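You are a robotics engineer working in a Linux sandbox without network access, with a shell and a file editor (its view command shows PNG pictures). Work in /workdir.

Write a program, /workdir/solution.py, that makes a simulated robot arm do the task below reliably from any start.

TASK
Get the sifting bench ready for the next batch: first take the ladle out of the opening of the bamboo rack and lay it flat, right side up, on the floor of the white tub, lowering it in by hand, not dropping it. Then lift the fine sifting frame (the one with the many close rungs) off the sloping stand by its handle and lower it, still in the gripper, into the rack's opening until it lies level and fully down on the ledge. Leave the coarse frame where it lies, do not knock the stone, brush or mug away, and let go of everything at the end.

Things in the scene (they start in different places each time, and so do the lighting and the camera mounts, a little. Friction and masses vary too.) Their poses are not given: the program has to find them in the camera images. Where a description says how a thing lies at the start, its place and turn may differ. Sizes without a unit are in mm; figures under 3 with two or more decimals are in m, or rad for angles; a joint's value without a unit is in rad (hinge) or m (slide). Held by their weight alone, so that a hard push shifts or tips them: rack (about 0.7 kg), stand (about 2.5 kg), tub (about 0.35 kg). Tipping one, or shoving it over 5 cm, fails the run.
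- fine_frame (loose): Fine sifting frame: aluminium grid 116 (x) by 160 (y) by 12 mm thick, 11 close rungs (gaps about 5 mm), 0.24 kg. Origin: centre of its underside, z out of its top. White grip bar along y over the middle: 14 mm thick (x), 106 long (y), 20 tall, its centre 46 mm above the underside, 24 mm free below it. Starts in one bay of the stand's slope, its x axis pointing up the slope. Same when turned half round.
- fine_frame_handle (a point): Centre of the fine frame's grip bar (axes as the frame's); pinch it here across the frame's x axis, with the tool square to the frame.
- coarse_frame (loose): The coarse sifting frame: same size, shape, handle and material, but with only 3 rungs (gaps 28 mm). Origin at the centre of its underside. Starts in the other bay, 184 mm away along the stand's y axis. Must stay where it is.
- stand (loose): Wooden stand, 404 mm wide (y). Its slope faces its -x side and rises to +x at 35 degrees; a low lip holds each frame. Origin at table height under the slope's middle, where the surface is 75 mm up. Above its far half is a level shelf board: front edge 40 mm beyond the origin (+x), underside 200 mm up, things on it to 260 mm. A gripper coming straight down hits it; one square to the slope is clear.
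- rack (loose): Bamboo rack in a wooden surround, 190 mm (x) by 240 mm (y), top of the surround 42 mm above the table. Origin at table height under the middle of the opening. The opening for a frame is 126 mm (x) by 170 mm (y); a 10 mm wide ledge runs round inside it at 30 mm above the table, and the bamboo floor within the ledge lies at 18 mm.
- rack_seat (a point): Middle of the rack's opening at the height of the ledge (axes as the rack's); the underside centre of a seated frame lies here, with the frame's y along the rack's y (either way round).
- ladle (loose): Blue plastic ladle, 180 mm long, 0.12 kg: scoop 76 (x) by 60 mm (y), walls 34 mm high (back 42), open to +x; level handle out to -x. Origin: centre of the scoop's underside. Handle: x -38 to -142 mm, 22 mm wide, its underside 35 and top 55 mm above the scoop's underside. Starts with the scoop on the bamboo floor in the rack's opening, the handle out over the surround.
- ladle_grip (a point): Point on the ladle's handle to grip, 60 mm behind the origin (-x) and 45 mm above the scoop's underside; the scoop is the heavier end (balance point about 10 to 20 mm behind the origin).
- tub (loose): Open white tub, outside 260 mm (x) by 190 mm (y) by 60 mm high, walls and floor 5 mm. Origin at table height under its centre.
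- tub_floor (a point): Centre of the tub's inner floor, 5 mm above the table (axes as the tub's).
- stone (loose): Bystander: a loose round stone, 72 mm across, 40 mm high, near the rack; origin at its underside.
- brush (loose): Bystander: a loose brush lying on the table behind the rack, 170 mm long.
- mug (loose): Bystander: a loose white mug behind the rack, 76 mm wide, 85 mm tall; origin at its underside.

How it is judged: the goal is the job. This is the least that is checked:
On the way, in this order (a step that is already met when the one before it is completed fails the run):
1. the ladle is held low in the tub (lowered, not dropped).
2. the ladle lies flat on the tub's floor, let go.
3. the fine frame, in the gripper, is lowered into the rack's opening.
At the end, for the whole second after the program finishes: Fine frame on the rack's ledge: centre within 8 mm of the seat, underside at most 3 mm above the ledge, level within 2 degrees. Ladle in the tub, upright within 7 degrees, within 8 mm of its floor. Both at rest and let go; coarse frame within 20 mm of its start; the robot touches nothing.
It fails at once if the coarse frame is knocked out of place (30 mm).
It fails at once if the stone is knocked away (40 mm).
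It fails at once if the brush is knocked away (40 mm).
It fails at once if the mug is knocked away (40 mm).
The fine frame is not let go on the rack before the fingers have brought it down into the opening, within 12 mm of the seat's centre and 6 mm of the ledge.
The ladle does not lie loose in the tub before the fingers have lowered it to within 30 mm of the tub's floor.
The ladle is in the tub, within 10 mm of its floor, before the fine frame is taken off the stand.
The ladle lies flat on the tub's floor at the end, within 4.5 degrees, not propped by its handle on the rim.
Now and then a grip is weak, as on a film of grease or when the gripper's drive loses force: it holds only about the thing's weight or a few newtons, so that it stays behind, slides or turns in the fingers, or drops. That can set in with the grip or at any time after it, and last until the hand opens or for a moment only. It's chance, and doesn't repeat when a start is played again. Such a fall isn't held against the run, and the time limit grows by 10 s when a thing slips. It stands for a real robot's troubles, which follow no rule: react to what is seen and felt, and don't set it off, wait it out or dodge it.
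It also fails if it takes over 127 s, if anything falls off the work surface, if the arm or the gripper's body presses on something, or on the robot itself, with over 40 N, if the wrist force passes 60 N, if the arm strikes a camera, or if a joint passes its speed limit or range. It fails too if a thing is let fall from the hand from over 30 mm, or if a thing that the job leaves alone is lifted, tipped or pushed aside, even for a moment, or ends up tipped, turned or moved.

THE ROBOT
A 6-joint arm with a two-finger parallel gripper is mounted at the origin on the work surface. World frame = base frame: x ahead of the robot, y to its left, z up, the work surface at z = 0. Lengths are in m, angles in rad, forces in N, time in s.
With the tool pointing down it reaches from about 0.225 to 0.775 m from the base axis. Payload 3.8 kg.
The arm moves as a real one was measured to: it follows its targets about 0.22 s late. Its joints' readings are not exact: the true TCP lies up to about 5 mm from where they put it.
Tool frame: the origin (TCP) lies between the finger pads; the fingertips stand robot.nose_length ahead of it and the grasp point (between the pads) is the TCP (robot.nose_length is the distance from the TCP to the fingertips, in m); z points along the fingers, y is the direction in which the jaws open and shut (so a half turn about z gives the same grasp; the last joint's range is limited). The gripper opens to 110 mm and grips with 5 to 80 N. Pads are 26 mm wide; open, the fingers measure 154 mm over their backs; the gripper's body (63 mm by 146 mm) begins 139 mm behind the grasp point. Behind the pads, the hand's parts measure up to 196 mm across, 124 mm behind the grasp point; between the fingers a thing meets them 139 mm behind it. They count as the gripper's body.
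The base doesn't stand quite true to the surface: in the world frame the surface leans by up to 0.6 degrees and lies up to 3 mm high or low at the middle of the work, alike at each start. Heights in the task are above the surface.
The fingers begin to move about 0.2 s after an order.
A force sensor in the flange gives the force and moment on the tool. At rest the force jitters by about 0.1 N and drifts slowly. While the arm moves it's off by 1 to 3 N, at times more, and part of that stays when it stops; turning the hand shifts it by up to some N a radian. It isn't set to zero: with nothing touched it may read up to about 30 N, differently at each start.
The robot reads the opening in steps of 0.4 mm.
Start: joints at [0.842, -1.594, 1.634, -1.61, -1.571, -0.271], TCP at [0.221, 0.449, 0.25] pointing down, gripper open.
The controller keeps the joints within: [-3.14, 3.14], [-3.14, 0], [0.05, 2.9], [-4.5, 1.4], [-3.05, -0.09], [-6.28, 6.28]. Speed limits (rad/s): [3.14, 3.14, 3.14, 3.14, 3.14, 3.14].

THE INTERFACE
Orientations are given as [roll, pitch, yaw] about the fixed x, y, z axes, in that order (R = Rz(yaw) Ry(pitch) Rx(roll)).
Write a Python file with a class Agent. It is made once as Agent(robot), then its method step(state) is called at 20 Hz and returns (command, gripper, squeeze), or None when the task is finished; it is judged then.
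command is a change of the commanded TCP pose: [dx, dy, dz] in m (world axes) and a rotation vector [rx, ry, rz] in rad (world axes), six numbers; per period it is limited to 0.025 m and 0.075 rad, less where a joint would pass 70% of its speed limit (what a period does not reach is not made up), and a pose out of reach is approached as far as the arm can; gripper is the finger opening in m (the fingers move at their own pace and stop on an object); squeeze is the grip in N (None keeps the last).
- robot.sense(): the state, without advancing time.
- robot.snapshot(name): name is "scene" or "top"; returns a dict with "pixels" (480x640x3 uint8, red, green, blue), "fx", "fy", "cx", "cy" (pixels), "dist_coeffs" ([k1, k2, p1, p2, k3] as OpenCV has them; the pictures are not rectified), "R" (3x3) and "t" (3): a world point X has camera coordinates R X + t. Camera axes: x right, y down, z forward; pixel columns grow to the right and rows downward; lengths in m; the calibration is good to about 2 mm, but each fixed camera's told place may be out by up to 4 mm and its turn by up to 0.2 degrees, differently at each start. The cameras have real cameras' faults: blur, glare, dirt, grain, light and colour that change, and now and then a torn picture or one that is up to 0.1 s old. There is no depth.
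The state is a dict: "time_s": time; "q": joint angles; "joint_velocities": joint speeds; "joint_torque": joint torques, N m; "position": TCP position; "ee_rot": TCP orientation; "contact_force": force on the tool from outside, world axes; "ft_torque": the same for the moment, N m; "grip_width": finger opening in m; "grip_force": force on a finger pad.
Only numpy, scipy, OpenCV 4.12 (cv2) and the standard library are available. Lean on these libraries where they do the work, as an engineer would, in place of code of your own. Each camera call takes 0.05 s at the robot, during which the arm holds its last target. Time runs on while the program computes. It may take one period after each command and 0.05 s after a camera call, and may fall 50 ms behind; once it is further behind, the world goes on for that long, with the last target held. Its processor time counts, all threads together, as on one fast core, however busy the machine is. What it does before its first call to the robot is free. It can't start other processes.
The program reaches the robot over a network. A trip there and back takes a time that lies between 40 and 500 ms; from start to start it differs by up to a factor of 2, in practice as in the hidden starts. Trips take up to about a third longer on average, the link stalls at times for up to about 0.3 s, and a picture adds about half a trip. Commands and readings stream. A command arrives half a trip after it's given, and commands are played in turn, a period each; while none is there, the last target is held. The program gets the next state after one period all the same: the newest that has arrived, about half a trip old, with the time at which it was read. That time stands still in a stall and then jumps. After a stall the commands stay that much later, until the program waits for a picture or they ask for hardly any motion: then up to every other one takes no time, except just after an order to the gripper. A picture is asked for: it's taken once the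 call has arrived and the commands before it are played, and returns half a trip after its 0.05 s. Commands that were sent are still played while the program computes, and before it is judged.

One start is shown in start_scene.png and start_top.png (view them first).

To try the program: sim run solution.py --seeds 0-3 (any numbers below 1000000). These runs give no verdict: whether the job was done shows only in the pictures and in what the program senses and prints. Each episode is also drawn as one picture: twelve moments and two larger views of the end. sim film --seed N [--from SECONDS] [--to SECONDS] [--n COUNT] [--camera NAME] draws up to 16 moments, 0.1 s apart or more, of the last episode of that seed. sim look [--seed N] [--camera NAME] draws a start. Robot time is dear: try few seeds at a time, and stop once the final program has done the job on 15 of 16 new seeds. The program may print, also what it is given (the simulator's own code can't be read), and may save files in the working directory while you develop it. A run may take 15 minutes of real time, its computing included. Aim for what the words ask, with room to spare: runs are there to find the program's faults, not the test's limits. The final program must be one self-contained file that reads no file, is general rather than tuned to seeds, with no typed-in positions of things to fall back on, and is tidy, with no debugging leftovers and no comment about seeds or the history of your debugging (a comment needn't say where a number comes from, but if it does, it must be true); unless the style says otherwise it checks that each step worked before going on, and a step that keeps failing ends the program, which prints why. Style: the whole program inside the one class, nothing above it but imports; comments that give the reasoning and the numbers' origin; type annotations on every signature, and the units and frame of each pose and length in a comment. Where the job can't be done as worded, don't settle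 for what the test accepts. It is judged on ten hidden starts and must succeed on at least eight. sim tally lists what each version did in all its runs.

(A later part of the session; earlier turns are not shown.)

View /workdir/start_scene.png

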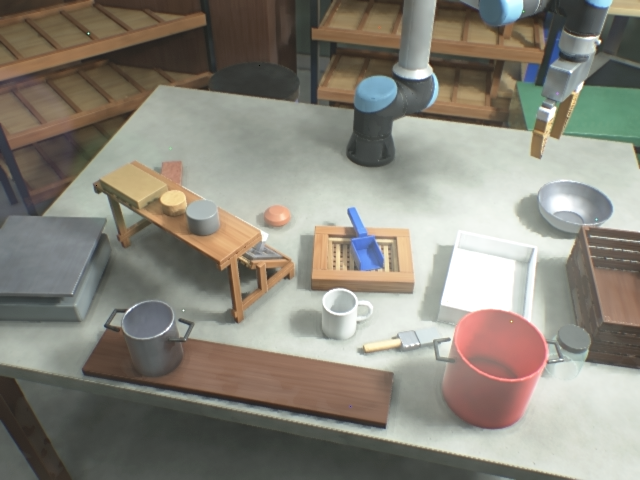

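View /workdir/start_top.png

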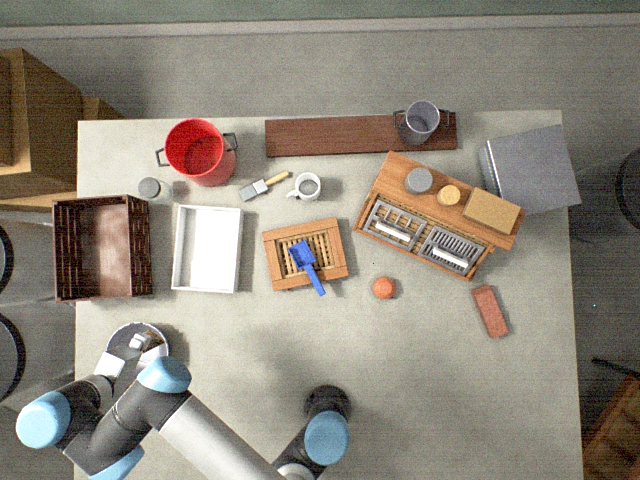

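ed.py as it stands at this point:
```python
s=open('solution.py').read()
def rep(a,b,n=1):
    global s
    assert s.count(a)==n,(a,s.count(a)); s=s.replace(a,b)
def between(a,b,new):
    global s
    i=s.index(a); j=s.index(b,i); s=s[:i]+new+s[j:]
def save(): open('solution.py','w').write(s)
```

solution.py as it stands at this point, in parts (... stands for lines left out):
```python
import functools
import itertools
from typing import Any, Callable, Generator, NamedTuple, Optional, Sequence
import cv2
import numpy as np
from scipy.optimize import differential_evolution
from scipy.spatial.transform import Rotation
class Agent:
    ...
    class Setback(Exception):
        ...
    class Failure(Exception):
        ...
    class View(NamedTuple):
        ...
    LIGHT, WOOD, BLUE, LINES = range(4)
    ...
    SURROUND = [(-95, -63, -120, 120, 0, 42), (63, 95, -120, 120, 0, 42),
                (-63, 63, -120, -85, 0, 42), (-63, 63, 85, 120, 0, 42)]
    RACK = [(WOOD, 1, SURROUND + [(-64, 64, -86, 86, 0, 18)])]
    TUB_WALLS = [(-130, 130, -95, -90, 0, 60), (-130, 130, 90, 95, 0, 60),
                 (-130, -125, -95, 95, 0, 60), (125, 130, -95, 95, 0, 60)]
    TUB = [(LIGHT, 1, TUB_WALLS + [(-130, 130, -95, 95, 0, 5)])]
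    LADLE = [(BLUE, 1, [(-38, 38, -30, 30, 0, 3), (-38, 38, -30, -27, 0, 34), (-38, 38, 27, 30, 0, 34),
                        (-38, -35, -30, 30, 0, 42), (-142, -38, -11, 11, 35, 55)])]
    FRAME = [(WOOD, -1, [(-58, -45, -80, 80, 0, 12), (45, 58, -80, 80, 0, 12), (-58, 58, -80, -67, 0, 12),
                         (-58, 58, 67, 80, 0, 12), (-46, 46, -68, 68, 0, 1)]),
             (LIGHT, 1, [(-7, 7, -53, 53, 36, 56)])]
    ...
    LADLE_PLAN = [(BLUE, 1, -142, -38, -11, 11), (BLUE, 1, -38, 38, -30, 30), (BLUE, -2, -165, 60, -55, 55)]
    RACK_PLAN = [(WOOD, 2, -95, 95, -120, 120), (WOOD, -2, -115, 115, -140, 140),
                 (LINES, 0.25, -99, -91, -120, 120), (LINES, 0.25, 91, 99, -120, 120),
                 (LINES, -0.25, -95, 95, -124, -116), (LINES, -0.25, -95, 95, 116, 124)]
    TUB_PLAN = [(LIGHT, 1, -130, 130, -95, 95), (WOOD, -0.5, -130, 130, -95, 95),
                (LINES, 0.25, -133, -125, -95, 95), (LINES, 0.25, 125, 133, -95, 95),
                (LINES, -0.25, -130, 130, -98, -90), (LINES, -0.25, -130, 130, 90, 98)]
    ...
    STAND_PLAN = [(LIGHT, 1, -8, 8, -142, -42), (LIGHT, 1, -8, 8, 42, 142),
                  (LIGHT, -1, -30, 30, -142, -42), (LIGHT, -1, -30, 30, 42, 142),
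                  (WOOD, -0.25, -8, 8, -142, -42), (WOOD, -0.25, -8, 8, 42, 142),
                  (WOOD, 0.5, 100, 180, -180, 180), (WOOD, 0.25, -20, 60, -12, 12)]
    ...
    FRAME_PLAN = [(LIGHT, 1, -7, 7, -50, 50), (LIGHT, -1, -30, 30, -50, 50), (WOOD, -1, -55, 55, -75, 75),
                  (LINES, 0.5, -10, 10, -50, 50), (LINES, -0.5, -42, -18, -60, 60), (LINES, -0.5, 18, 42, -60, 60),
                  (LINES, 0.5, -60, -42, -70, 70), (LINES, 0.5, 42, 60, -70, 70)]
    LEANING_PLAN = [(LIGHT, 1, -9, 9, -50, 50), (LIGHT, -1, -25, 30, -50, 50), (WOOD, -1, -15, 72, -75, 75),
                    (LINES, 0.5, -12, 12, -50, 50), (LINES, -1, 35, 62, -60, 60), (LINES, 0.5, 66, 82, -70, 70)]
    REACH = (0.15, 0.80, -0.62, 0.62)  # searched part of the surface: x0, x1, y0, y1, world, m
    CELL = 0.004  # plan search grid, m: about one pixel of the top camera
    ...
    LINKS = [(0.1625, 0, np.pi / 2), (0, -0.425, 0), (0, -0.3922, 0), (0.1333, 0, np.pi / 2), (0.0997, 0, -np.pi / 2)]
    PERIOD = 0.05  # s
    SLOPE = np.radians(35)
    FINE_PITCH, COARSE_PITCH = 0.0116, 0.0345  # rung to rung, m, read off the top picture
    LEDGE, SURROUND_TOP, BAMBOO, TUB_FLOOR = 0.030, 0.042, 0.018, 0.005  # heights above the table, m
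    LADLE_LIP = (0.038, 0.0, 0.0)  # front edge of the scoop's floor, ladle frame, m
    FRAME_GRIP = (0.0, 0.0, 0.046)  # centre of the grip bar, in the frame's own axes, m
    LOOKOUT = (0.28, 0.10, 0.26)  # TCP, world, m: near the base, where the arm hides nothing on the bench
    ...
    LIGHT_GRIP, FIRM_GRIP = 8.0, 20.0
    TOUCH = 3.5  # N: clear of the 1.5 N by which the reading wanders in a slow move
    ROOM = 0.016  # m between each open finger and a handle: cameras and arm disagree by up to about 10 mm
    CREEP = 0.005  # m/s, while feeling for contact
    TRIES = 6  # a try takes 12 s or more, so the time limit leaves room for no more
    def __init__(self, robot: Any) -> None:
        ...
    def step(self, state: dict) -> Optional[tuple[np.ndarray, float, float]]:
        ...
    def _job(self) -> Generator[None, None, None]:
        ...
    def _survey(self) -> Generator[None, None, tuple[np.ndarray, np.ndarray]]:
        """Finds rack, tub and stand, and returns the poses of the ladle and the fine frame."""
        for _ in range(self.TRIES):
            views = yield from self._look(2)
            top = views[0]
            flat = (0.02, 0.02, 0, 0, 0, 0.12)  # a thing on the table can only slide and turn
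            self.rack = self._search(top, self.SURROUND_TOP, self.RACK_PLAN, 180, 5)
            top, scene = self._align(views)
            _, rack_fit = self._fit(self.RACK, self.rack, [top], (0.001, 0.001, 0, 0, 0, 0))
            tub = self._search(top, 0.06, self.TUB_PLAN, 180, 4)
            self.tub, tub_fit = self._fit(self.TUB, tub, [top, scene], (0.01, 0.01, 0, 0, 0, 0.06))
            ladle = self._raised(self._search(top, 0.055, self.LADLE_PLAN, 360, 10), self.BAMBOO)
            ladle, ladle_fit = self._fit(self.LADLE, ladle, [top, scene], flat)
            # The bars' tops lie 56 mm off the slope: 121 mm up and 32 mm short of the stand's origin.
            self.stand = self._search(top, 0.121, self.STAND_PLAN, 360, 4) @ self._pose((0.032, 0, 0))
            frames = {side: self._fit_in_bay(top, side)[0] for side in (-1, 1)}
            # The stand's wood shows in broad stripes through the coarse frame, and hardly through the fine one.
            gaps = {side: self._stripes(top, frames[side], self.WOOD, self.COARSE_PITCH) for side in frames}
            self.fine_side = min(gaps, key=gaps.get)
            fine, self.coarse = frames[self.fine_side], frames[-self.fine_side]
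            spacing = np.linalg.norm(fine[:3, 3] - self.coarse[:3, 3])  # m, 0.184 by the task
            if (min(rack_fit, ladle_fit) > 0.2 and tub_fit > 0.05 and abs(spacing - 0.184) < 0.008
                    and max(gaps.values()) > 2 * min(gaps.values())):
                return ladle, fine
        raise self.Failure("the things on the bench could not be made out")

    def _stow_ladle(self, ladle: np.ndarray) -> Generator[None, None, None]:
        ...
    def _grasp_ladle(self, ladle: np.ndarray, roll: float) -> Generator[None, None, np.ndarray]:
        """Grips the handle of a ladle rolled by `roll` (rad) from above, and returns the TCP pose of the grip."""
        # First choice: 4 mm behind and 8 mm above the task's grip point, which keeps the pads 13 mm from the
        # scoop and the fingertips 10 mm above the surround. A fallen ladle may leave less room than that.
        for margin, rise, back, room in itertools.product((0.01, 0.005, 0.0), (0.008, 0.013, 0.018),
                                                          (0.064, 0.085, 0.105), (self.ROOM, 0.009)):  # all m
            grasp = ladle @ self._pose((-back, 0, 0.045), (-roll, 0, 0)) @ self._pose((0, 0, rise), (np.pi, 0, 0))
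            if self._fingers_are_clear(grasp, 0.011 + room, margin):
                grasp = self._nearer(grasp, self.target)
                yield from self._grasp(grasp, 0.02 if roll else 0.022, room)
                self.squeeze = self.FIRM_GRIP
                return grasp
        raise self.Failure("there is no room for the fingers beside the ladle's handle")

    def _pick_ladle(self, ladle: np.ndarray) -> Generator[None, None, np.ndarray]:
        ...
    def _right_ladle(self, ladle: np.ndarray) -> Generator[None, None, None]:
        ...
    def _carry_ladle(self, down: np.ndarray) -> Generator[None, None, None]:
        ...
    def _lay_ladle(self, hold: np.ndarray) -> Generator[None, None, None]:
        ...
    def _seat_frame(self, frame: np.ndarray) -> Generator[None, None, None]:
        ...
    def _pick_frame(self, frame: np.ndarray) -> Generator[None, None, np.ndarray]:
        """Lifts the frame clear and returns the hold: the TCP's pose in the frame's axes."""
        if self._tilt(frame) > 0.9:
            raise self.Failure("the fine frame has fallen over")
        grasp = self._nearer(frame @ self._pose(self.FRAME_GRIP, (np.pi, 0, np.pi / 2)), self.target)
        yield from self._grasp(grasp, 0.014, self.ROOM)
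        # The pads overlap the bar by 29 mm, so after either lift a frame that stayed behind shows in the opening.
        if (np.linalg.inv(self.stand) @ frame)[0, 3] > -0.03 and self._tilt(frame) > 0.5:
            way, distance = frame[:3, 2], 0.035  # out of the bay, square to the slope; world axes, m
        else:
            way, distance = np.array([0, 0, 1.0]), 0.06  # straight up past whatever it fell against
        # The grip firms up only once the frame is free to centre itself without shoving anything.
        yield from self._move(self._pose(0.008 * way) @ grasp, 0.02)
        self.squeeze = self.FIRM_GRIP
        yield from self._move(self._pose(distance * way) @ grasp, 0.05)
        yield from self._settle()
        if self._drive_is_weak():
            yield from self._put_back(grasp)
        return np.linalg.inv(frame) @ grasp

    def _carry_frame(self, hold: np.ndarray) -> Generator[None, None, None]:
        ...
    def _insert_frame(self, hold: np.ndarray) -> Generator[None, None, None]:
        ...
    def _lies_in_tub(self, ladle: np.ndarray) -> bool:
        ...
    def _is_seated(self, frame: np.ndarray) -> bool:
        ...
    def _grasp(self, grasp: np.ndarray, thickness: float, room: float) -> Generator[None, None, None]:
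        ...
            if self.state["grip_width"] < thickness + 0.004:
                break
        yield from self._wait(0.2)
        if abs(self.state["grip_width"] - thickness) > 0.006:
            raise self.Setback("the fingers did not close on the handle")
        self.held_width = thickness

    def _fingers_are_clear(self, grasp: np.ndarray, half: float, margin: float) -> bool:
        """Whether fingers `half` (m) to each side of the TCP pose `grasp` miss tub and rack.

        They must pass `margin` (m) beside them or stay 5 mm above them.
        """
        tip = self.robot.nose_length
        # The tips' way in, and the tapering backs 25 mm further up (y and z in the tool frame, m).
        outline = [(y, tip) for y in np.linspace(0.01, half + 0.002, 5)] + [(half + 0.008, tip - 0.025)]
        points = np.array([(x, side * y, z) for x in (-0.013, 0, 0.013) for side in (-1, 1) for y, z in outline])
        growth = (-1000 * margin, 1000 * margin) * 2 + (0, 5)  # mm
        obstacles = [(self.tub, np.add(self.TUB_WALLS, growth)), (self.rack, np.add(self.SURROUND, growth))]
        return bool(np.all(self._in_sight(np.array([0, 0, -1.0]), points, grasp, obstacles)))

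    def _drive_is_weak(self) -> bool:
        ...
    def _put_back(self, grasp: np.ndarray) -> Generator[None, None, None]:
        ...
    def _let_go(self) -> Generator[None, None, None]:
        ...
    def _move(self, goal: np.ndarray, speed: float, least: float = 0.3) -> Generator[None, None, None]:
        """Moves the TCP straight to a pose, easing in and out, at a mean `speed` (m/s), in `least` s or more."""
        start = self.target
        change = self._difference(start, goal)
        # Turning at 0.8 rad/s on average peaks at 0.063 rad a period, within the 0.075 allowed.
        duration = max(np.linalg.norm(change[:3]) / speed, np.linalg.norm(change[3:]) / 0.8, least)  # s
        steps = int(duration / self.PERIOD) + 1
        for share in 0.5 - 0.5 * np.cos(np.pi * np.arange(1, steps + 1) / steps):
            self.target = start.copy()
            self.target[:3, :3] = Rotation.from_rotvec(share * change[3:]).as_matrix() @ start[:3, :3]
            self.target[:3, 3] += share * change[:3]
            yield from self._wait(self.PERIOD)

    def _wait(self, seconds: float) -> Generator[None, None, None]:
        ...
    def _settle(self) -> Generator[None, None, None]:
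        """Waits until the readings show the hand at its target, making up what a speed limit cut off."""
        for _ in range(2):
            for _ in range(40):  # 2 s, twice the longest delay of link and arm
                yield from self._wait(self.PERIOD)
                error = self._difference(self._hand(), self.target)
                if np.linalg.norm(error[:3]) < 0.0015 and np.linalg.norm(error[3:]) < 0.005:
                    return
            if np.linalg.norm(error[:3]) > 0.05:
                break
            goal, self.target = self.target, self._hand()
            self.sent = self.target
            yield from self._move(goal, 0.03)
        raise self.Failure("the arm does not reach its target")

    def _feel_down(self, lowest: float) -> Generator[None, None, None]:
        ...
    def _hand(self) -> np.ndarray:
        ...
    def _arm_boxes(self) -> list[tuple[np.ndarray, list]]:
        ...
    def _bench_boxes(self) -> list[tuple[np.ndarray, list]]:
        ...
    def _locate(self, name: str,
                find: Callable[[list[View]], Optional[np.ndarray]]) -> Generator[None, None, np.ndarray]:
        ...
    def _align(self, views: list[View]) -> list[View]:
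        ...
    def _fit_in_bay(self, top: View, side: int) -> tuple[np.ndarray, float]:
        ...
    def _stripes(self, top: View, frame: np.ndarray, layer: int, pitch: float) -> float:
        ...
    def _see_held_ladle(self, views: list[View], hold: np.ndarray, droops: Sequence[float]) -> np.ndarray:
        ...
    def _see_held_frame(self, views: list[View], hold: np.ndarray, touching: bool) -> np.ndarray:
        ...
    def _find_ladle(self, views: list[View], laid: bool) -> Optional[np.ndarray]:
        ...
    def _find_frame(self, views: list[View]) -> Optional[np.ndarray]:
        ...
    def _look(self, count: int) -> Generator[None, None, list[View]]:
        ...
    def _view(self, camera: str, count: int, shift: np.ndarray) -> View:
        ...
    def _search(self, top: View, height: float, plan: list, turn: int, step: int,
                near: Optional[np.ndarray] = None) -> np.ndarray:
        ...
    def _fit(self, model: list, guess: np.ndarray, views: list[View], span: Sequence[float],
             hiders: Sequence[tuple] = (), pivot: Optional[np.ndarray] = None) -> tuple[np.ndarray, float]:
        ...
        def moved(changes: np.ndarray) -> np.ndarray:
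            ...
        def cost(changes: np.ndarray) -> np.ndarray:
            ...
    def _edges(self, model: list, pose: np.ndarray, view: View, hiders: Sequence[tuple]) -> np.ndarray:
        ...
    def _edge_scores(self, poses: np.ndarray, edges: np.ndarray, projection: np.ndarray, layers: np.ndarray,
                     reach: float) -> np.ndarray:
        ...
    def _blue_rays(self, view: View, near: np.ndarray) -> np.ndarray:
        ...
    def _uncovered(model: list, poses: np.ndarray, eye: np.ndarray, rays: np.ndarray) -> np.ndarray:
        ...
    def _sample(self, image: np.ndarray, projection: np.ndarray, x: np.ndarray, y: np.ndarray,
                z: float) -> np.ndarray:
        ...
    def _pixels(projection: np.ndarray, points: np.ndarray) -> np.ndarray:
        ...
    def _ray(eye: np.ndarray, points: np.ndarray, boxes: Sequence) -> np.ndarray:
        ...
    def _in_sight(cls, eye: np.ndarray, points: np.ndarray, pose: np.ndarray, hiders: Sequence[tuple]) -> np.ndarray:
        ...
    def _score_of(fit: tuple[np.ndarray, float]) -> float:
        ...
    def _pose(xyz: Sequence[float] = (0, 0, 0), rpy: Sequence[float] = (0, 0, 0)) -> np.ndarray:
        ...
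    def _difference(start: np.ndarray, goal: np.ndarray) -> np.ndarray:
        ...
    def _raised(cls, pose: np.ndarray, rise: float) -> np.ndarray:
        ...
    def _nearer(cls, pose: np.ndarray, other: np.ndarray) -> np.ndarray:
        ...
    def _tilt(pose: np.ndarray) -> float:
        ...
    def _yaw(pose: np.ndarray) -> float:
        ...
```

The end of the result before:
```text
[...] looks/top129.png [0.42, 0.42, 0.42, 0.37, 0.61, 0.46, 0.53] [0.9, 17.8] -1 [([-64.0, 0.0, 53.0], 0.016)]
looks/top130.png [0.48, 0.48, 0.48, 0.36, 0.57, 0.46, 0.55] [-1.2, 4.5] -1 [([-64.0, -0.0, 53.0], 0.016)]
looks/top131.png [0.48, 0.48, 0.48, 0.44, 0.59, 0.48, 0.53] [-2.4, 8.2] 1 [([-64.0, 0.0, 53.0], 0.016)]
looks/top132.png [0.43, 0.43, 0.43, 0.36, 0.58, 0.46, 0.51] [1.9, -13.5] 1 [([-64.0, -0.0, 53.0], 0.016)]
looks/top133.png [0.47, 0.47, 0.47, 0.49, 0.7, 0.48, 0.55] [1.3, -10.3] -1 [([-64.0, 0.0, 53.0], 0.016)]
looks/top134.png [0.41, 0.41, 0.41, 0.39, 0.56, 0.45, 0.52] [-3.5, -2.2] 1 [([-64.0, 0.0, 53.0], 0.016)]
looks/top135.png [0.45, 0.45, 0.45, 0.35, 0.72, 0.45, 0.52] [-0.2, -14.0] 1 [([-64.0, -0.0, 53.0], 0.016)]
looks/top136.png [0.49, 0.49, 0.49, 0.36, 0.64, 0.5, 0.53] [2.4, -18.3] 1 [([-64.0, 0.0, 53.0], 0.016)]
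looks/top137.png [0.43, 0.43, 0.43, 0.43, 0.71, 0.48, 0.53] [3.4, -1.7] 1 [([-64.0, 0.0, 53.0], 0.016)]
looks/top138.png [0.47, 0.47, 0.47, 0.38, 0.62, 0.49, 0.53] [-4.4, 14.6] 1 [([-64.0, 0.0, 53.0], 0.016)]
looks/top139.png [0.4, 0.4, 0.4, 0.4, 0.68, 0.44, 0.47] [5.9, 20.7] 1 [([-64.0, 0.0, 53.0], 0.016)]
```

```bash
cd /workdir; python3 - <<'E'
from ed import *
rep("grasp = self._nearer(grasp, self.target)","grasp = self._handier(grasp)")
rep("grasp = self._nearer(frame @ self._pose(self.FRAME_GRIP, (np.pi, 0, np.pi / 2)), self.target)","grasp = self._handier(frame @ self._pose(self.FRAME_GRIP, (np.pi, 0, np.pi / 2)))")
rep('''    def _fingers_are_clear''','''    def _handier(self, grasp: np.ndarray) -> np.ndarray:
        """A TCP pose, or the same grasp turned half round, whichever leaves the last joint less wound up."""
        options = [grasp, grasp @ self._pose(rpy=(0, 0, np.pi))]
        return options[np.argmin([abs(self.state["q"][5] + self._wrist_turn(pose)) for pose in options])]

    def _wrist_turn(self, goal: np.ndarray) -> float:
        """Roughly the last joint's turn (rad) on the way to a TCP pose: the base's turn less the hand's."""
        swing = np.arctan2(goal[1, 3], goal[0, 3]) - np.arctan2(self.target[1, 3], self.target[0, 3])
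        return float(swing - self._difference(self.target, goal)[5])

    def _fingers_are_clear''')
rep('''        # Turning at 0.8 rad/s on average peaks at 0.063 rad a period, within the 0.075 allowed.
        duration = max(np.linalg.norm(change[:3]) / speed, np.linalg.norm(change[3:]) / 0.8, least)  # s
''','''        # The peak is pi/2 times the mean: 0.8 rad/s stays within the 0.075 rad a period allowed for the hand,
        # and 1.1 rad/s within the 2.2 rad/s allowed for a joint.
        duration = max(np.linalg.norm(change[:3]) / speed, np.linalg.norm(change[3:]) / 0.8,
                       abs(self._wrist_turn(goal)) / 1.1, least)  # s
''')
rep('''            if np.linalg.norm(error[:3]) > 0.05:
                break
''','')
rep("abs(spacing - 0.184) < 0.008","abs(spacing - 0.184) < 0.012")
rep('''            if (min(rack_fit, ladle_fit) > 0.2 and''','''            # Right fits scored down to 0.23 (rack), 0.36 (ladle) and 0.09 (tub) in washed-out pictures.
            if (min(rack_fit, ladle_fit) > 0.15 and''')
save()
E
cat -n solution.py | sed -n 1,330p; awk 'length>120{print FILENAME": "FNR}' solution.py
```

```text
     1	import functools
     2	import itertools
     3	from typing import Any, Callable, Generator, NamedTuple, Optional, Sequence
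     4	
     5	import cv2
     6	import numpy as np
     7	from scipy.optimize import differential_evolution
     8	from scipy.spatial.transform import Rotation
     9	
    10	
    11	class Agent:
    12	    """Lays the ladle in the tub, then seats the fine sifting frame in the rack.
    13	
    14	    Things are found by fitting box models to the edges in both cameras. The cameras and the arm disagree
    15	    by more than the 5 mm of play in the rack, so a held thing is measured again beside its goal and the
    16	    hand moves by the difference. Each placing is then checked, and a thing that slipped is looked for
    17	    and picked up again.
    18	
    19	    Poses are 4x4 matrices in m, in the world frame unless a comment names another. Lengths are in m and
    20	    angles in rad, except in the box and patch tables, which are in mm. The job is written as generators:
    21	    each `yield` lets one control period pass.
    22	    """
    23	
    24	    class Setback(Exception):
    25	        """A step did not work, but the hand may open and try again."""
    26	
    27	    class Failure(Exception):
    28	        """The job cannot go on."""
    29	
    30	    class View(NamedTuple):
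    31	        """One camera's picture, free of lens distortion."""
    32	        projection: np.ndarray  # 3x4, world point (m) to pixel
    33	        eye: np.ndarray  # camera centre, world, m
    34	        layers: np.ndarray  # per pixel: LIGHT, WOOD, BLUE
    35	
    36	    # Picture layers: brightness (table = 1), red over blue, and blue over the rest. LINES exists in plan
    37	    # searches only: +1 on an edge that runs along the thing's y, -1 on one along its x.
    38	    LIGHT, WOOD, BLUE, LINES = range(4)
    39	
    40	    # A model lists parts: (layer, +1 or -1 as the part is higher or lower in it than its background, boxes).
    41	    # A box is (x0, x1, y0, y1, z0, z1) in mm in the thing's own frame. Sizes are the task's, except the
    42	    # frame's 13 mm border (read off the top picture) and the scoop's 3 mm walls (an estimate).
    43	    SURROUND = [(-95, -63, -120, 120, 0, 42), (63, 95, -120, 120, 0, 42),
    44	                (-63, 63, -120, -85, 0, 42), (-63, 63, 85, 120, 0, 42)]
    45	    RACK = [(WOOD, 1, SURROUND + [(-64, 64, -86, 86, 0, 18)])]
    46	    TUB_WALLS = [(-130, 130, -95, -90, 0, 60), (-130, 130, 90, 95, 0, 60),
    47	                 (-130, -125, -95, 95, 0, 60), (125, 130, -95, 95, 0, 60)]
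    48	    TUB = [(LIGHT, 1, TUB_WALLS + [(-130, 130, -95, 95, 0, 5)])]
    49	    LADLE = [(BLUE, 1, [(-38, 38, -30, 30, 0, 3), (-38, 38, -30, -27, 0, 34), (-38, 38, 27, 30, 0, 34),
    50	                        (-38, -35, -30, 30, 0, 42), (-142, -38, -11, 11, 35, 55)])]
    51	    FRAME = [(WOOD, -1, [(-58, -45, -80, 80, 0, 12), (45, 58, -80, 80, 0, 12), (-58, 58, -80, -67, 0, 12),
    52	                         (-58, 58, 67, 80, 0, 12), (-46, 46, -68, 68, 0, 1)]),
    53	             (LIGHT, 1, [(-7, 7, -53, 53, 36, 56)])]
    54	
    55	    # A plan lists patches seen from above: (layer, weight, x0, x1, y0, y1), mm, in the thing's own frame.
    56	    # Its score is the weighted sum of the patches' means, so a wider patch of opposite weight asks for contrast.
    57	    LADLE_PLAN = [(BLUE, 1, -142, -38, -11, 11), (BLUE, 1, -38, 38, -30, 30), (BLUE, -2, -165, 60, -55, 55)]
    58	    RACK_PLAN = [(WOOD, 2, -95, 95, -120, 120), (WOOD, -2, -115, 115, -140, 140),
    59	                 (LINES, 0.25, -99, -91, -120, 120), (LINES, 0.25, 91, 99, -120, 120),
    60	                 (LINES, -0.25, -95, 95, -124, -116), (LINES, -0.25, -95, 95, 116, 124)]
    61	    TUB_PLAN = [(LIGHT, 1, -130, 130, -95, 95), (WOOD, -0.5, -130, 130, -95, 95),
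    62	                (LINES, 0.25, -133, -125, -95, 95), (LINES, 0.25, 125, 133, -95, 95),
    63	                (LINES, -0.25, -130, 130, -98, -90), (LINES, -0.25, -130, 130, 90, 98)]
    64	    # The stand shows as two white bars in line, wood between them and the shelf beyond; origin between the bars.
    65	    STAND_PLAN = [(LIGHT, 1, -8, 8, -142, -42), (LIGHT, 1, -8, 8, 42, 142),
    66	                  (LIGHT, -1, -30, 30, -142, -42), (LIGHT, -1, -30, 30, 42, 142),
    67	                  (WOOD, -0.25, -8, 8, -142, -42), (WOOD, -0.25, -8, 8, 42, 142),
    68	                  (WOOD, 0.5, 100, 180, -180, 180), (WOOD, 0.25, -20, 60, -12, 12)]
    69	    # A lone frame shows as a white bar and rungs across it within an outline, with no wood; origin on the bar.
    70	    # Leaning up towards +x, it shows its rungs on that side only.
    71	    FRAME_PLAN = [(LIGHT, 1, -7, 7, -50, 50), (LIGHT, -1, -30, 30, -50, 50), (WOOD, -1, -55, 55, -75, 75),
    72	                  (LINES, 0.5, -10, 10, -50, 50), (LINES, -0.5, -42, -18, -60, 60), (LINES, -0.5, 18, 42, -60, 60),
    73	                  (LINES, 0.5, -60, -42, -70, 70), (LINES, 0.5, 42, 60, -70, 70)]
    74	    LEANING_PLAN = [(LIGHT, 1, -9, 9, -50, 50), (LIGHT, -1, -25, 30, -50, 50), (WOOD, -1, -15, 72, -75, 75),
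    75	                    (LINES, 0.5, -12, 12, -50, 50), (LINES, -1, 35, 62, -60, 60), (LINES, 0.5, 66, 82, -70, 70)]
    76	
    77	    REACH = (0.15, 0.80, -0.62, 0.62)  # searched part of the surface: x0, x1, y0, y1, world, m
    78	    CELL = 0.004  # plan search grid, m: about one pixel of the top camera
    79	    # The UR5e's Denavit-Hartenberg table (d in m, a in m, alpha); it gives this arm's TCP readings to about 1 mm.
    80	    LINKS = [(0.1625, 0, np.pi / 2), (0, -0.425, 0), (0, -0.3922, 0), (0.1333, 0, np.pi / 2), (0.0997, 0, -np.pi / 2)]
    81	
    82	    PERIOD = 0.05  # s
    83	    SLOPE = np.radians(35)
    84	    FINE_PITCH, COARSE_PITCH = 0.0116, 0.0345  # rung to rung, m, read off the top picture
    85	    LEDGE, SURROUND_TOP, BAMBOO, TUB_FLOOR = 0.030, 0.042, 0.018, 0.005  # heights above the table, m
    86	    LADLE_LIP = (0.038, 0.0, 0.0)  # front edge of the scoop's floor, ladle frame, m
    87	    FRAME_GRIP = (0.0, 0.0, 0.046)  # centre of the grip bar, in the frame's own axes, m
    88	    LOOKOUT = (0.28, 0.10, 0.26)  # TCP, world, m: near the base, where the arm hides nothing on the bench
    89	    # Squeezes, N. Contact is stiff (about 20 N/mm measured) and is felt up to 0.8 s late, so things are
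    90	    # picked up and set down with a light grip that slides before the force gets high.
    91	    LIGHT_GRIP, FIRM_GRIP = 8.0, 20.0
    92	    TOUCH = 3.5  # N: clear of the 1.5 N by which the reading wanders in a slow move
    93	    ROOM = 0.016  # m between each open finger and a handle: cameras and arm disagree by up to about 10 mm
    94	    CREEP = 0.005  # m/s, while feeling for contact
    95	    TRIES = 6  # a try takes 12 s or more, so the time limit leaves room for no more
    96	
    97	    def __init__(self, robot: Any) -> None:
    98	        cv2.setNumThreads(1)  # all threads count against the clock, so more of them gain nothing
    99	        self.robot = robot
   100	        self.state: dict = robot.sense()
   101	        self.target = self._hand()  # commanded TCP pose
   102	        self.sent = self.target  # TCP pose that the commands sent so far add up to
   103	        self.opening, self.squeeze = 0.11, self.FIRM_GRIP  # m, N
   104	        self.held_width = 0.0  # thickness of what the fingers should be holding, m; 0 for nothing
   105	        self.last_held = self.target  # TCP pose at which a thing was last felt in the fingers
   106	        self.scene_shift = np.zeros(3)  # moves the scene camera into agreement with the top one, world, m
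   107	        self.rack = self.tub = self.stand = self.coarse = np.eye(4)  # poses, set by the survey
   108	        self.fine_side = 0  # sign of the fine frame's y on the stand, set by the survey
   109	        self.job = self._job()
   110	
   111	    def step(self, state: dict) -> Optional[tuple[np.ndarray, float, float]]:
   112	        """Runs the job for one period and sends the change of the commanded pose (m, rad, world axes)."""
   113	        self.state = state
   114	        self.sent = self.target
   115	        try:
   116	            next(self.job)
   117	        except StopIteration:
   118	            return None
   119	        except self.Failure as why:
   120	            print(f"Stopped: {why}.")
   121	            return None
   122	        return self._difference(self.sent, self.target), self.opening, self.squeeze
   123	
   124	    # ---------------------------------------------------------------- the job
   125	
   126	    def _job(self) -> Generator[None, None, None]:
   127	        """The whole task, in the order asked for."""
   128	        ladle, frame = yield from self._survey()
   129	        yield from self._stow_ladle(ladle)
   130	        yield from self._seat_frame(frame)
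   131	        print("Done: the ladle lies in the tub and the fine frame on the ledge.")
   132	
   133	    def _survey(self) -> Generator[None, None, tuple[np.ndarray, np.ndarray]]:
   134	        """Finds rack, tub and stand, and returns the poses of the ladle and the fine frame."""
   135	        for _ in range(self.TRIES):
   136	            views = yield from self._look(2)
   137	            top = views[0]
   138	            flat = (0.02, 0.02, 0, 0, 0, 0.12)  # a thing on the table can only slide and turn
   139	            self.rack = self._search(top, self.SURROUND_TOP, self.RACK_PLAN, 180, 5)
   140	            top, scene = self._align(views)
   141	            _, rack_fit = self._fit(self.RACK, self.rack, [top], (0.001, 0.001, 0, 0, 0, 0))
   142	            tub = self._search(top, 0.06, self.TUB_PLAN, 180, 4)
   143	            self.tub, tub_fit = self._fit(self.TUB, tub, [top, scene], (0.01, 0.01, 0, 0, 0, 0.06))
   144	            ladle = self._raised(self._search(top, 0.055, self.LADLE_PLAN, 360, 10), self.BAMBOO)
   145	            ladle, ladle_fit = self._fit(self.LADLE, ladle, [top, scene], flat)
   146	            # The bars' tops lie 56 mm off the slope: 121 mm up and 32 mm short of the stand's origin.
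   147	            self.stand = self._search(top, 0.121, self.STAND_PLAN, 360, 4) @ self._pose((0.032, 0, 0))
   148	            frames = {side: self._fit_in_bay(top, side)[0] for side in (-1, 1)}
   149	            # The stand's wood shows in broad stripes through the coarse frame, and hardly through the fine one.
   150	            gaps = {side: self._stripes(top, frames[side], self.WOOD, self.COARSE_PITCH) for side in frames}
   151	            self.fine_side = min(gaps, key=gaps.get)
   152	            fine, self.coarse = frames[self.fine_side], frames[-self.fine_side]
   153	            spacing = np.linalg.norm(fine[:3, 3] - self.coarse[:3, 3])  # m, 0.184 by the task
   154	            # Right fits scored down to 0.23 (rack), 0.36 (ladle) and 0.09 (tub) in washed-out pictures.
   155	            if (min(rack_fit, ladle_fit) > 0.15 and tub_fit > 0.05 and abs(spacing - 0.184) < 0.012
   156	                    and max(gaps.values()) > 2 * min(gaps.values())):
   157	                return ladle, fine
   158	        raise self.Failure("the things on the bench could not be made out")
   159	
   160	    def _stow_ladle(self, ladle: np.ndarray) -> Generator[None, None, None]:
   161	        """Moves the ladle from its pose into the tub, until it has been laid there by hand and lies flat."""
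   162	        for _ in range(self.TRIES):
   163	            try:
   164	                if self._tilt(ladle) < 0.8:
   165	                    hold = yield from self._pick_ladle(ladle)
   166	                    yield from self._lay_ladle(hold)
   167	                elif abs(ladle[2, 1]) > 0.7:
   168	                    yield from self._right_ladle(ladle)
   169	                else:
   170	                    raise self.Failure("the ladle lies upside down")
   171	                laid = True
   172	            except self.Setback as why:
   173	                print(f"Ladle: {why}.")
   174	                laid = False
   175	            yield from self._let_go()
   176	            ladle = yield from self._locate("ladle", functools.partial(self._find_ladle, laid=laid))
   177	            if laid and self._lies_in_tub(ladle):
   178	                return
   179	        raise self.Failure("the ladle could not be laid flat in the tub")
   180	
   181	    def _grasp_ladle(self, ladle: np.ndarray, roll: float) -> Generator[None, None, np.ndarray]:
   182	        """Grips the handle of a ladle rolled by `roll` (rad) from above, and returns the TCP pose of the grip."""
   183	        # First choice: 4 mm behind and 8 mm above the task's grip point, which keeps the pads 13 mm from the
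   184	        # scoop and the fingertips 10 mm above the surround. A fallen ladle may leave less room than that.
   185	        for margin, rise, back, room in itertools.product((0.01, 0.005, 0.0), (0.008, 0.013, 0.018),
   186	                                                          (0.064, 0.085, 0.105), (self.ROOM, 0.009)):  # all m
   187	            grasp = ladle @ self._pose((-back, 0, 0.045), (-roll, 0, 0)) @ self._pose((0, 0, rise), (np.pi, 0, 0))
   188	            if self._fingers_are_clear(grasp, 0.011 + room, margin):
   189	                grasp = self._handier(grasp)
   190	                yield from self._grasp(grasp, 0.02 if roll else 0.022, room)
   191	                self.squeeze = self.FIRM_GRIP
   192	                return grasp
   193	        raise self.Failure("there is no room for the fingers beside the ladle's handle")
   194	
   195	    def _pick_ladle(self, ladle: np.ndarray) -> Generator[None, None, np.ndarray]:
   196	        """Lifts the upright ladle just clear and returns the hold: the TCP's pose in the ladle's frame."""
   197	        grasp = yield from self._grasp_ladle(ladle, 0.0)
   198	        hold = np.linalg.inv(ladle) @ grasp
   199	        # A weak grip leaves the heavy scoop lying. Seen after 20 mm, that is still harmless.
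   200	        yield from self._move(self._raised(grasp, 0.02), 0.05)
   201	        views = yield from self._look(1)
   202	        seen = self._see_held_ladle(views, hold, (0.0, 0.2))
   203	        rise = ((seen - ladle) @ (*self.LADLE_LIP, 1))[2]  # of the scoop's lip, m
   204	        if rise < 0.008 or self._drive_is_weak():
   205	            yield from self._put_back(grasp)
   206	        return hold
   207	
   208	    def _right_ladle(self, ladle: np.ndarray) -> Generator[None, None, None]:
   209	        """Sets a ladle that lies on its side down on its lower edge in the tub, so that it settles upright."""
   210	        side = np.sign(ladle[2, 1])  # +1 if its y points up
   211	        grasp = yield from self._grasp_ladle(ladle, side * np.pi / 2)
   212	        hold = np.linalg.inv(ladle) @ grasp  # TCP pose in the ladle's frame
   213	        # Turned half way upright it is past its balance. The hand then leans to the ladle's +y * side,
   214	        # which is put towards the rack, where nothing tall stands.
   215	        tub = self.tub
   216	        if side * (np.linalg.inv(tub) @ self.rack)[1, 3] < 0:
   217	            tub = tub @ self._pose(rpy=(0, 0, np.pi))
   218	        edge = (0, -side * 0.03, 0)  # the scoop's lower edge, ladle frame, m
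   219	        down = (tub @ self._pose((0.052, -side * 0.04, self.TUB_FLOOR), (side * np.pi / 4, 0, 0))
   220	                @ self._pose(np.negative(edge)) @ hold)  # TCP pose with that edge on the floor
   221	        yield from self._carry_ladle(down)
   222	        yield from self._move(self._raised(down, 0.015), 0.1)
   223	        self.squeeze = self.LIGHT_GRIP
   224	        yield from self._feel_down(down[2, 3] - 0.005)
   225	
   226	    def _carry_ladle(self, down: np.ndarray) -> Generator[None, None, None]:
   227	        """Lifts the ladle and brings the hand over the TCP pose `down`."""
   228	        # Should the ladle swing down, its lip hangs 115 mm below the TCP and still has to clear the 60 mm rim.
   229	        height = 0.19  # TCP above the table, m
   230	        yield from self._move(self._raised(self.target, height - self.target[2, 3]), 0.15)
   231	        yield from self._move(self._raised(down, height - down[2, 3]), 0.22)
   232	
   233	    def _lay_ladle(self, hold: np.ndarray) -> Generator[None, None, None]:
   234	        """Carries the ladle over and lowers it onto the tub's floor. `hold`: TCP pose in the ladle's frame."""
   235	        # The ladle's middle is 52 mm behind its origin. The handle points at the robot, so that both
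   236	        # cameras see the scoop past the hand.
   237	        goal = self._nearer(self.tub, np.eye(4)) @ self._pose((0.052, 0, self.TUB_FLOOR))
   238	        down = goal @ hold  # TCP pose with the ladle lying at the goal
   239	        yield from self._carry_ladle(down)
   240	        for count in (1, 2):  # a droop changes the way down, so it is confirmed from more pictures
   241	            views = yield from self._look(count)
   242	            seen = self._see_held_ladle(views, hold, (0.0, 0.4, 0.8, 1.2))
   243	            droop = max(0.0, np.arctan2(-seen[2, 0], seen[2, 2]))  # scoop down, rad
   244	            if droop < 0.15:
   245	                break
   246	        grip = (np.linalg.inv(seen) @ self._hand())[:3, 3]  # TCP in the ladle's frame, m
   247	        # A drooping ladle lands on its lip; the hand then swings about the lip until the ladle lies flat.
   248	        path = []  # TCP poses, from the lip's first touch to lying flat
   249	        for angle in np.linspace(droop, 0, int(droop / 0.1) + 2):
   250	            tipped = goal @ self._pose(self.LADLE_LIP, (0, angle, 0))
   251	            path.append(down.copy())
   252	            path[-1][:3, 3] = (tipped @ (*(grip - self.LADLE_LIP), 1))[:3]
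   253	        yield from self._move(self._raised(path[0], 0.007), 0.1)
   254	        self.squeeze = self.LIGHT_GRIP
   255	        if droop > 0.1:
   256	            for pose in path:
   257	                yield from self._move(self._raised(pose, 0.002), 0.05, least=0.1)
   258	        # The floor is due within a few mm of where the cameras, or else the first hold, put it.
   259	        yield from self._feel_down(min(path[-1][2, 3], down[2, 3]) - 0.005)
   260	
   261	    def _seat_frame(self, frame: np.ndarray) -> Generator[None, None, None]:
   262	        """Moves the fine frame from its pose into the rack, until it has been seated by hand and lies level."""
   263	        for _ in range(self.TRIES):
   264	            try:
   265	                hold = yield from self._pick_frame(frame)
   266	                yield from self._carry_frame(hold)
   267	                yield from self._insert_frame(hold)
   268	                lowered = True
   269	            except self.Setback as why:
   270	                print(f"Fine frame: {why}.")
   271	                lowered = False
   272	            yield from self._let_go()
   273	            frame = yield from self._locate("fine frame", self._find_frame)
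   274	            if lowered and self._is_seated(frame):
   275	                return
   276	        raise self.Failure("the fine frame could not be seated")
   277	
   278	    def _pick_frame(self, frame: np.ndarray) -> Generator[None, None, np.ndarray]:
   279	        """Lifts the frame clear and returns the hold: the TCP's pose in the frame's axes."""
   280	        if self._tilt(frame) > 0.9:
   281	            raise self.Failure("the fine frame has fallen over")
   282	        grasp = self._handier(frame @ self._pose(self.FRAME_GRIP, (np.pi, 0, np.pi / 2)))
   283	        yield from self._grasp(grasp, 0.014, self.ROOM)
   284	        # The pads overlap the bar by 29 mm, so after either lift a frame that stayed behind shows in the opening.
   285	        if (np.linalg.inv(self.stand) @ frame)[0, 3] > -0.03 and self._tilt(frame) > 0.5:
   286	            way, distance = frame[:3, 2], 0.035  # out of the bay, square to the slope; world axes, m
   287	        else:
   288	            way, distance = np.array([0, 0, 1.0]), 0.06  # straight up past whatever it fell against
   289	        # The grip firms up only once the frame is free to centre itself without shoving anything.
   290	        yield from self._move(self._pose(0.008 * way) @ grasp, 0.02)
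   291	        self.squeeze = self.FIRM_GRIP
   292	        yield from self._move(self._pose(distance * way) @ grasp, 0.05)
   293	        yield from self._settle()
   294	        if self._drive_is_weak():
   295	            yield from self._put_back(grasp)
   296	        return np.linalg.inv(frame) @ grasp
   297	
   298	    def _carry_frame(self, hold: np.ndarray) -> Generator[None, None, None]:
   299	        """Levels the frame and brings it over the rack. `hold`: TCP pose in the frame's axes."""
   300	        # Underside 80 mm up: over stone and rack even if the frame slides to the fingertips.
   301	        height = 0.08  # m
   302	        frame = self.target @ np.linalg.inv(hold)
   303	        here, there = (np.linalg.inv(self.stand) @ pose[:, 3] for pose in (frame, self.rack))  # stand frame, m
   304	        # A lane 170 mm before the stand's origin keeps the frame's corners (99 mm out) off the coarse frame.
   305	        lane = -0.17  # x in the stand's frame, m
   306	        if abs(here[1]) < 0.25:
   307	            stops = [(min(here[0], lane), here[1]), (min(there[0], lane), there[1])]  # stand frame, m
   308	        else:
   309	            stops = [here[:2], there[:2]]
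   310	        seat = self._nearer(self.rack, frame)
   311	        for (x, y), facing, speed in zip(stops, (frame, seat), (0.15, 0.2)):
   312	            place = (self.stand @ (x, y, height, 1))[:3]
   313	            yield from self._move(self._pose(place, (0, 0, self._yaw(facing))) @ hold, speed)
   314	        yield from self._move(self._raised(seat, height) @ hold, 0.15, least=0.0)
   315	
   316	    def _insert_frame(self, hold: np.ndarray) -> Generator[None, None, None]:
   317	        """Lowers the frame onto the ledge, and tries again if it catches. `hold`: TCP pose in the frame's axes."""
   318	        aim = np.zeros(3)  # offset from the seat's centre, rack frame, m
   319	        for _ in range(self.TRIES):
   320	            # 14 mm over the surround the frame shows best, grey against wood.
   321	            seat = self._nearer(self.rack, self.target @ np.linalg.inv(hold))
   322	            yield from self._move(self._raised(seat, self.SURROUND_TOP + 0.014) @ hold, 0.06)
   323	            views = yield from self._look(2)
   324	            frame = self._see_held_frame(views, hold, False)
   325	            hold = np.linalg.inv(frame) @ self._hand()
   326	            # The rack is measured in the same pictures, by what shows of it well outside the frame.
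   327	            hiders = self._arm_boxes() + [(frame, [(-70, 70, -92, 92, -20, 20)])]
   328	            self.rack, _ = self._fit(self.RACK, self.rack, views, (0.005, 0.005, 0, 0, 0, 0), hiders)
   329	            seat = self._nearer(self.rack @ self._pose(aim), frame)
   330	            yield from self._move(self._raised(seat, self.SURROUND_TOP + 0.006) @ hold, 0.03)
solution.py: 648
```

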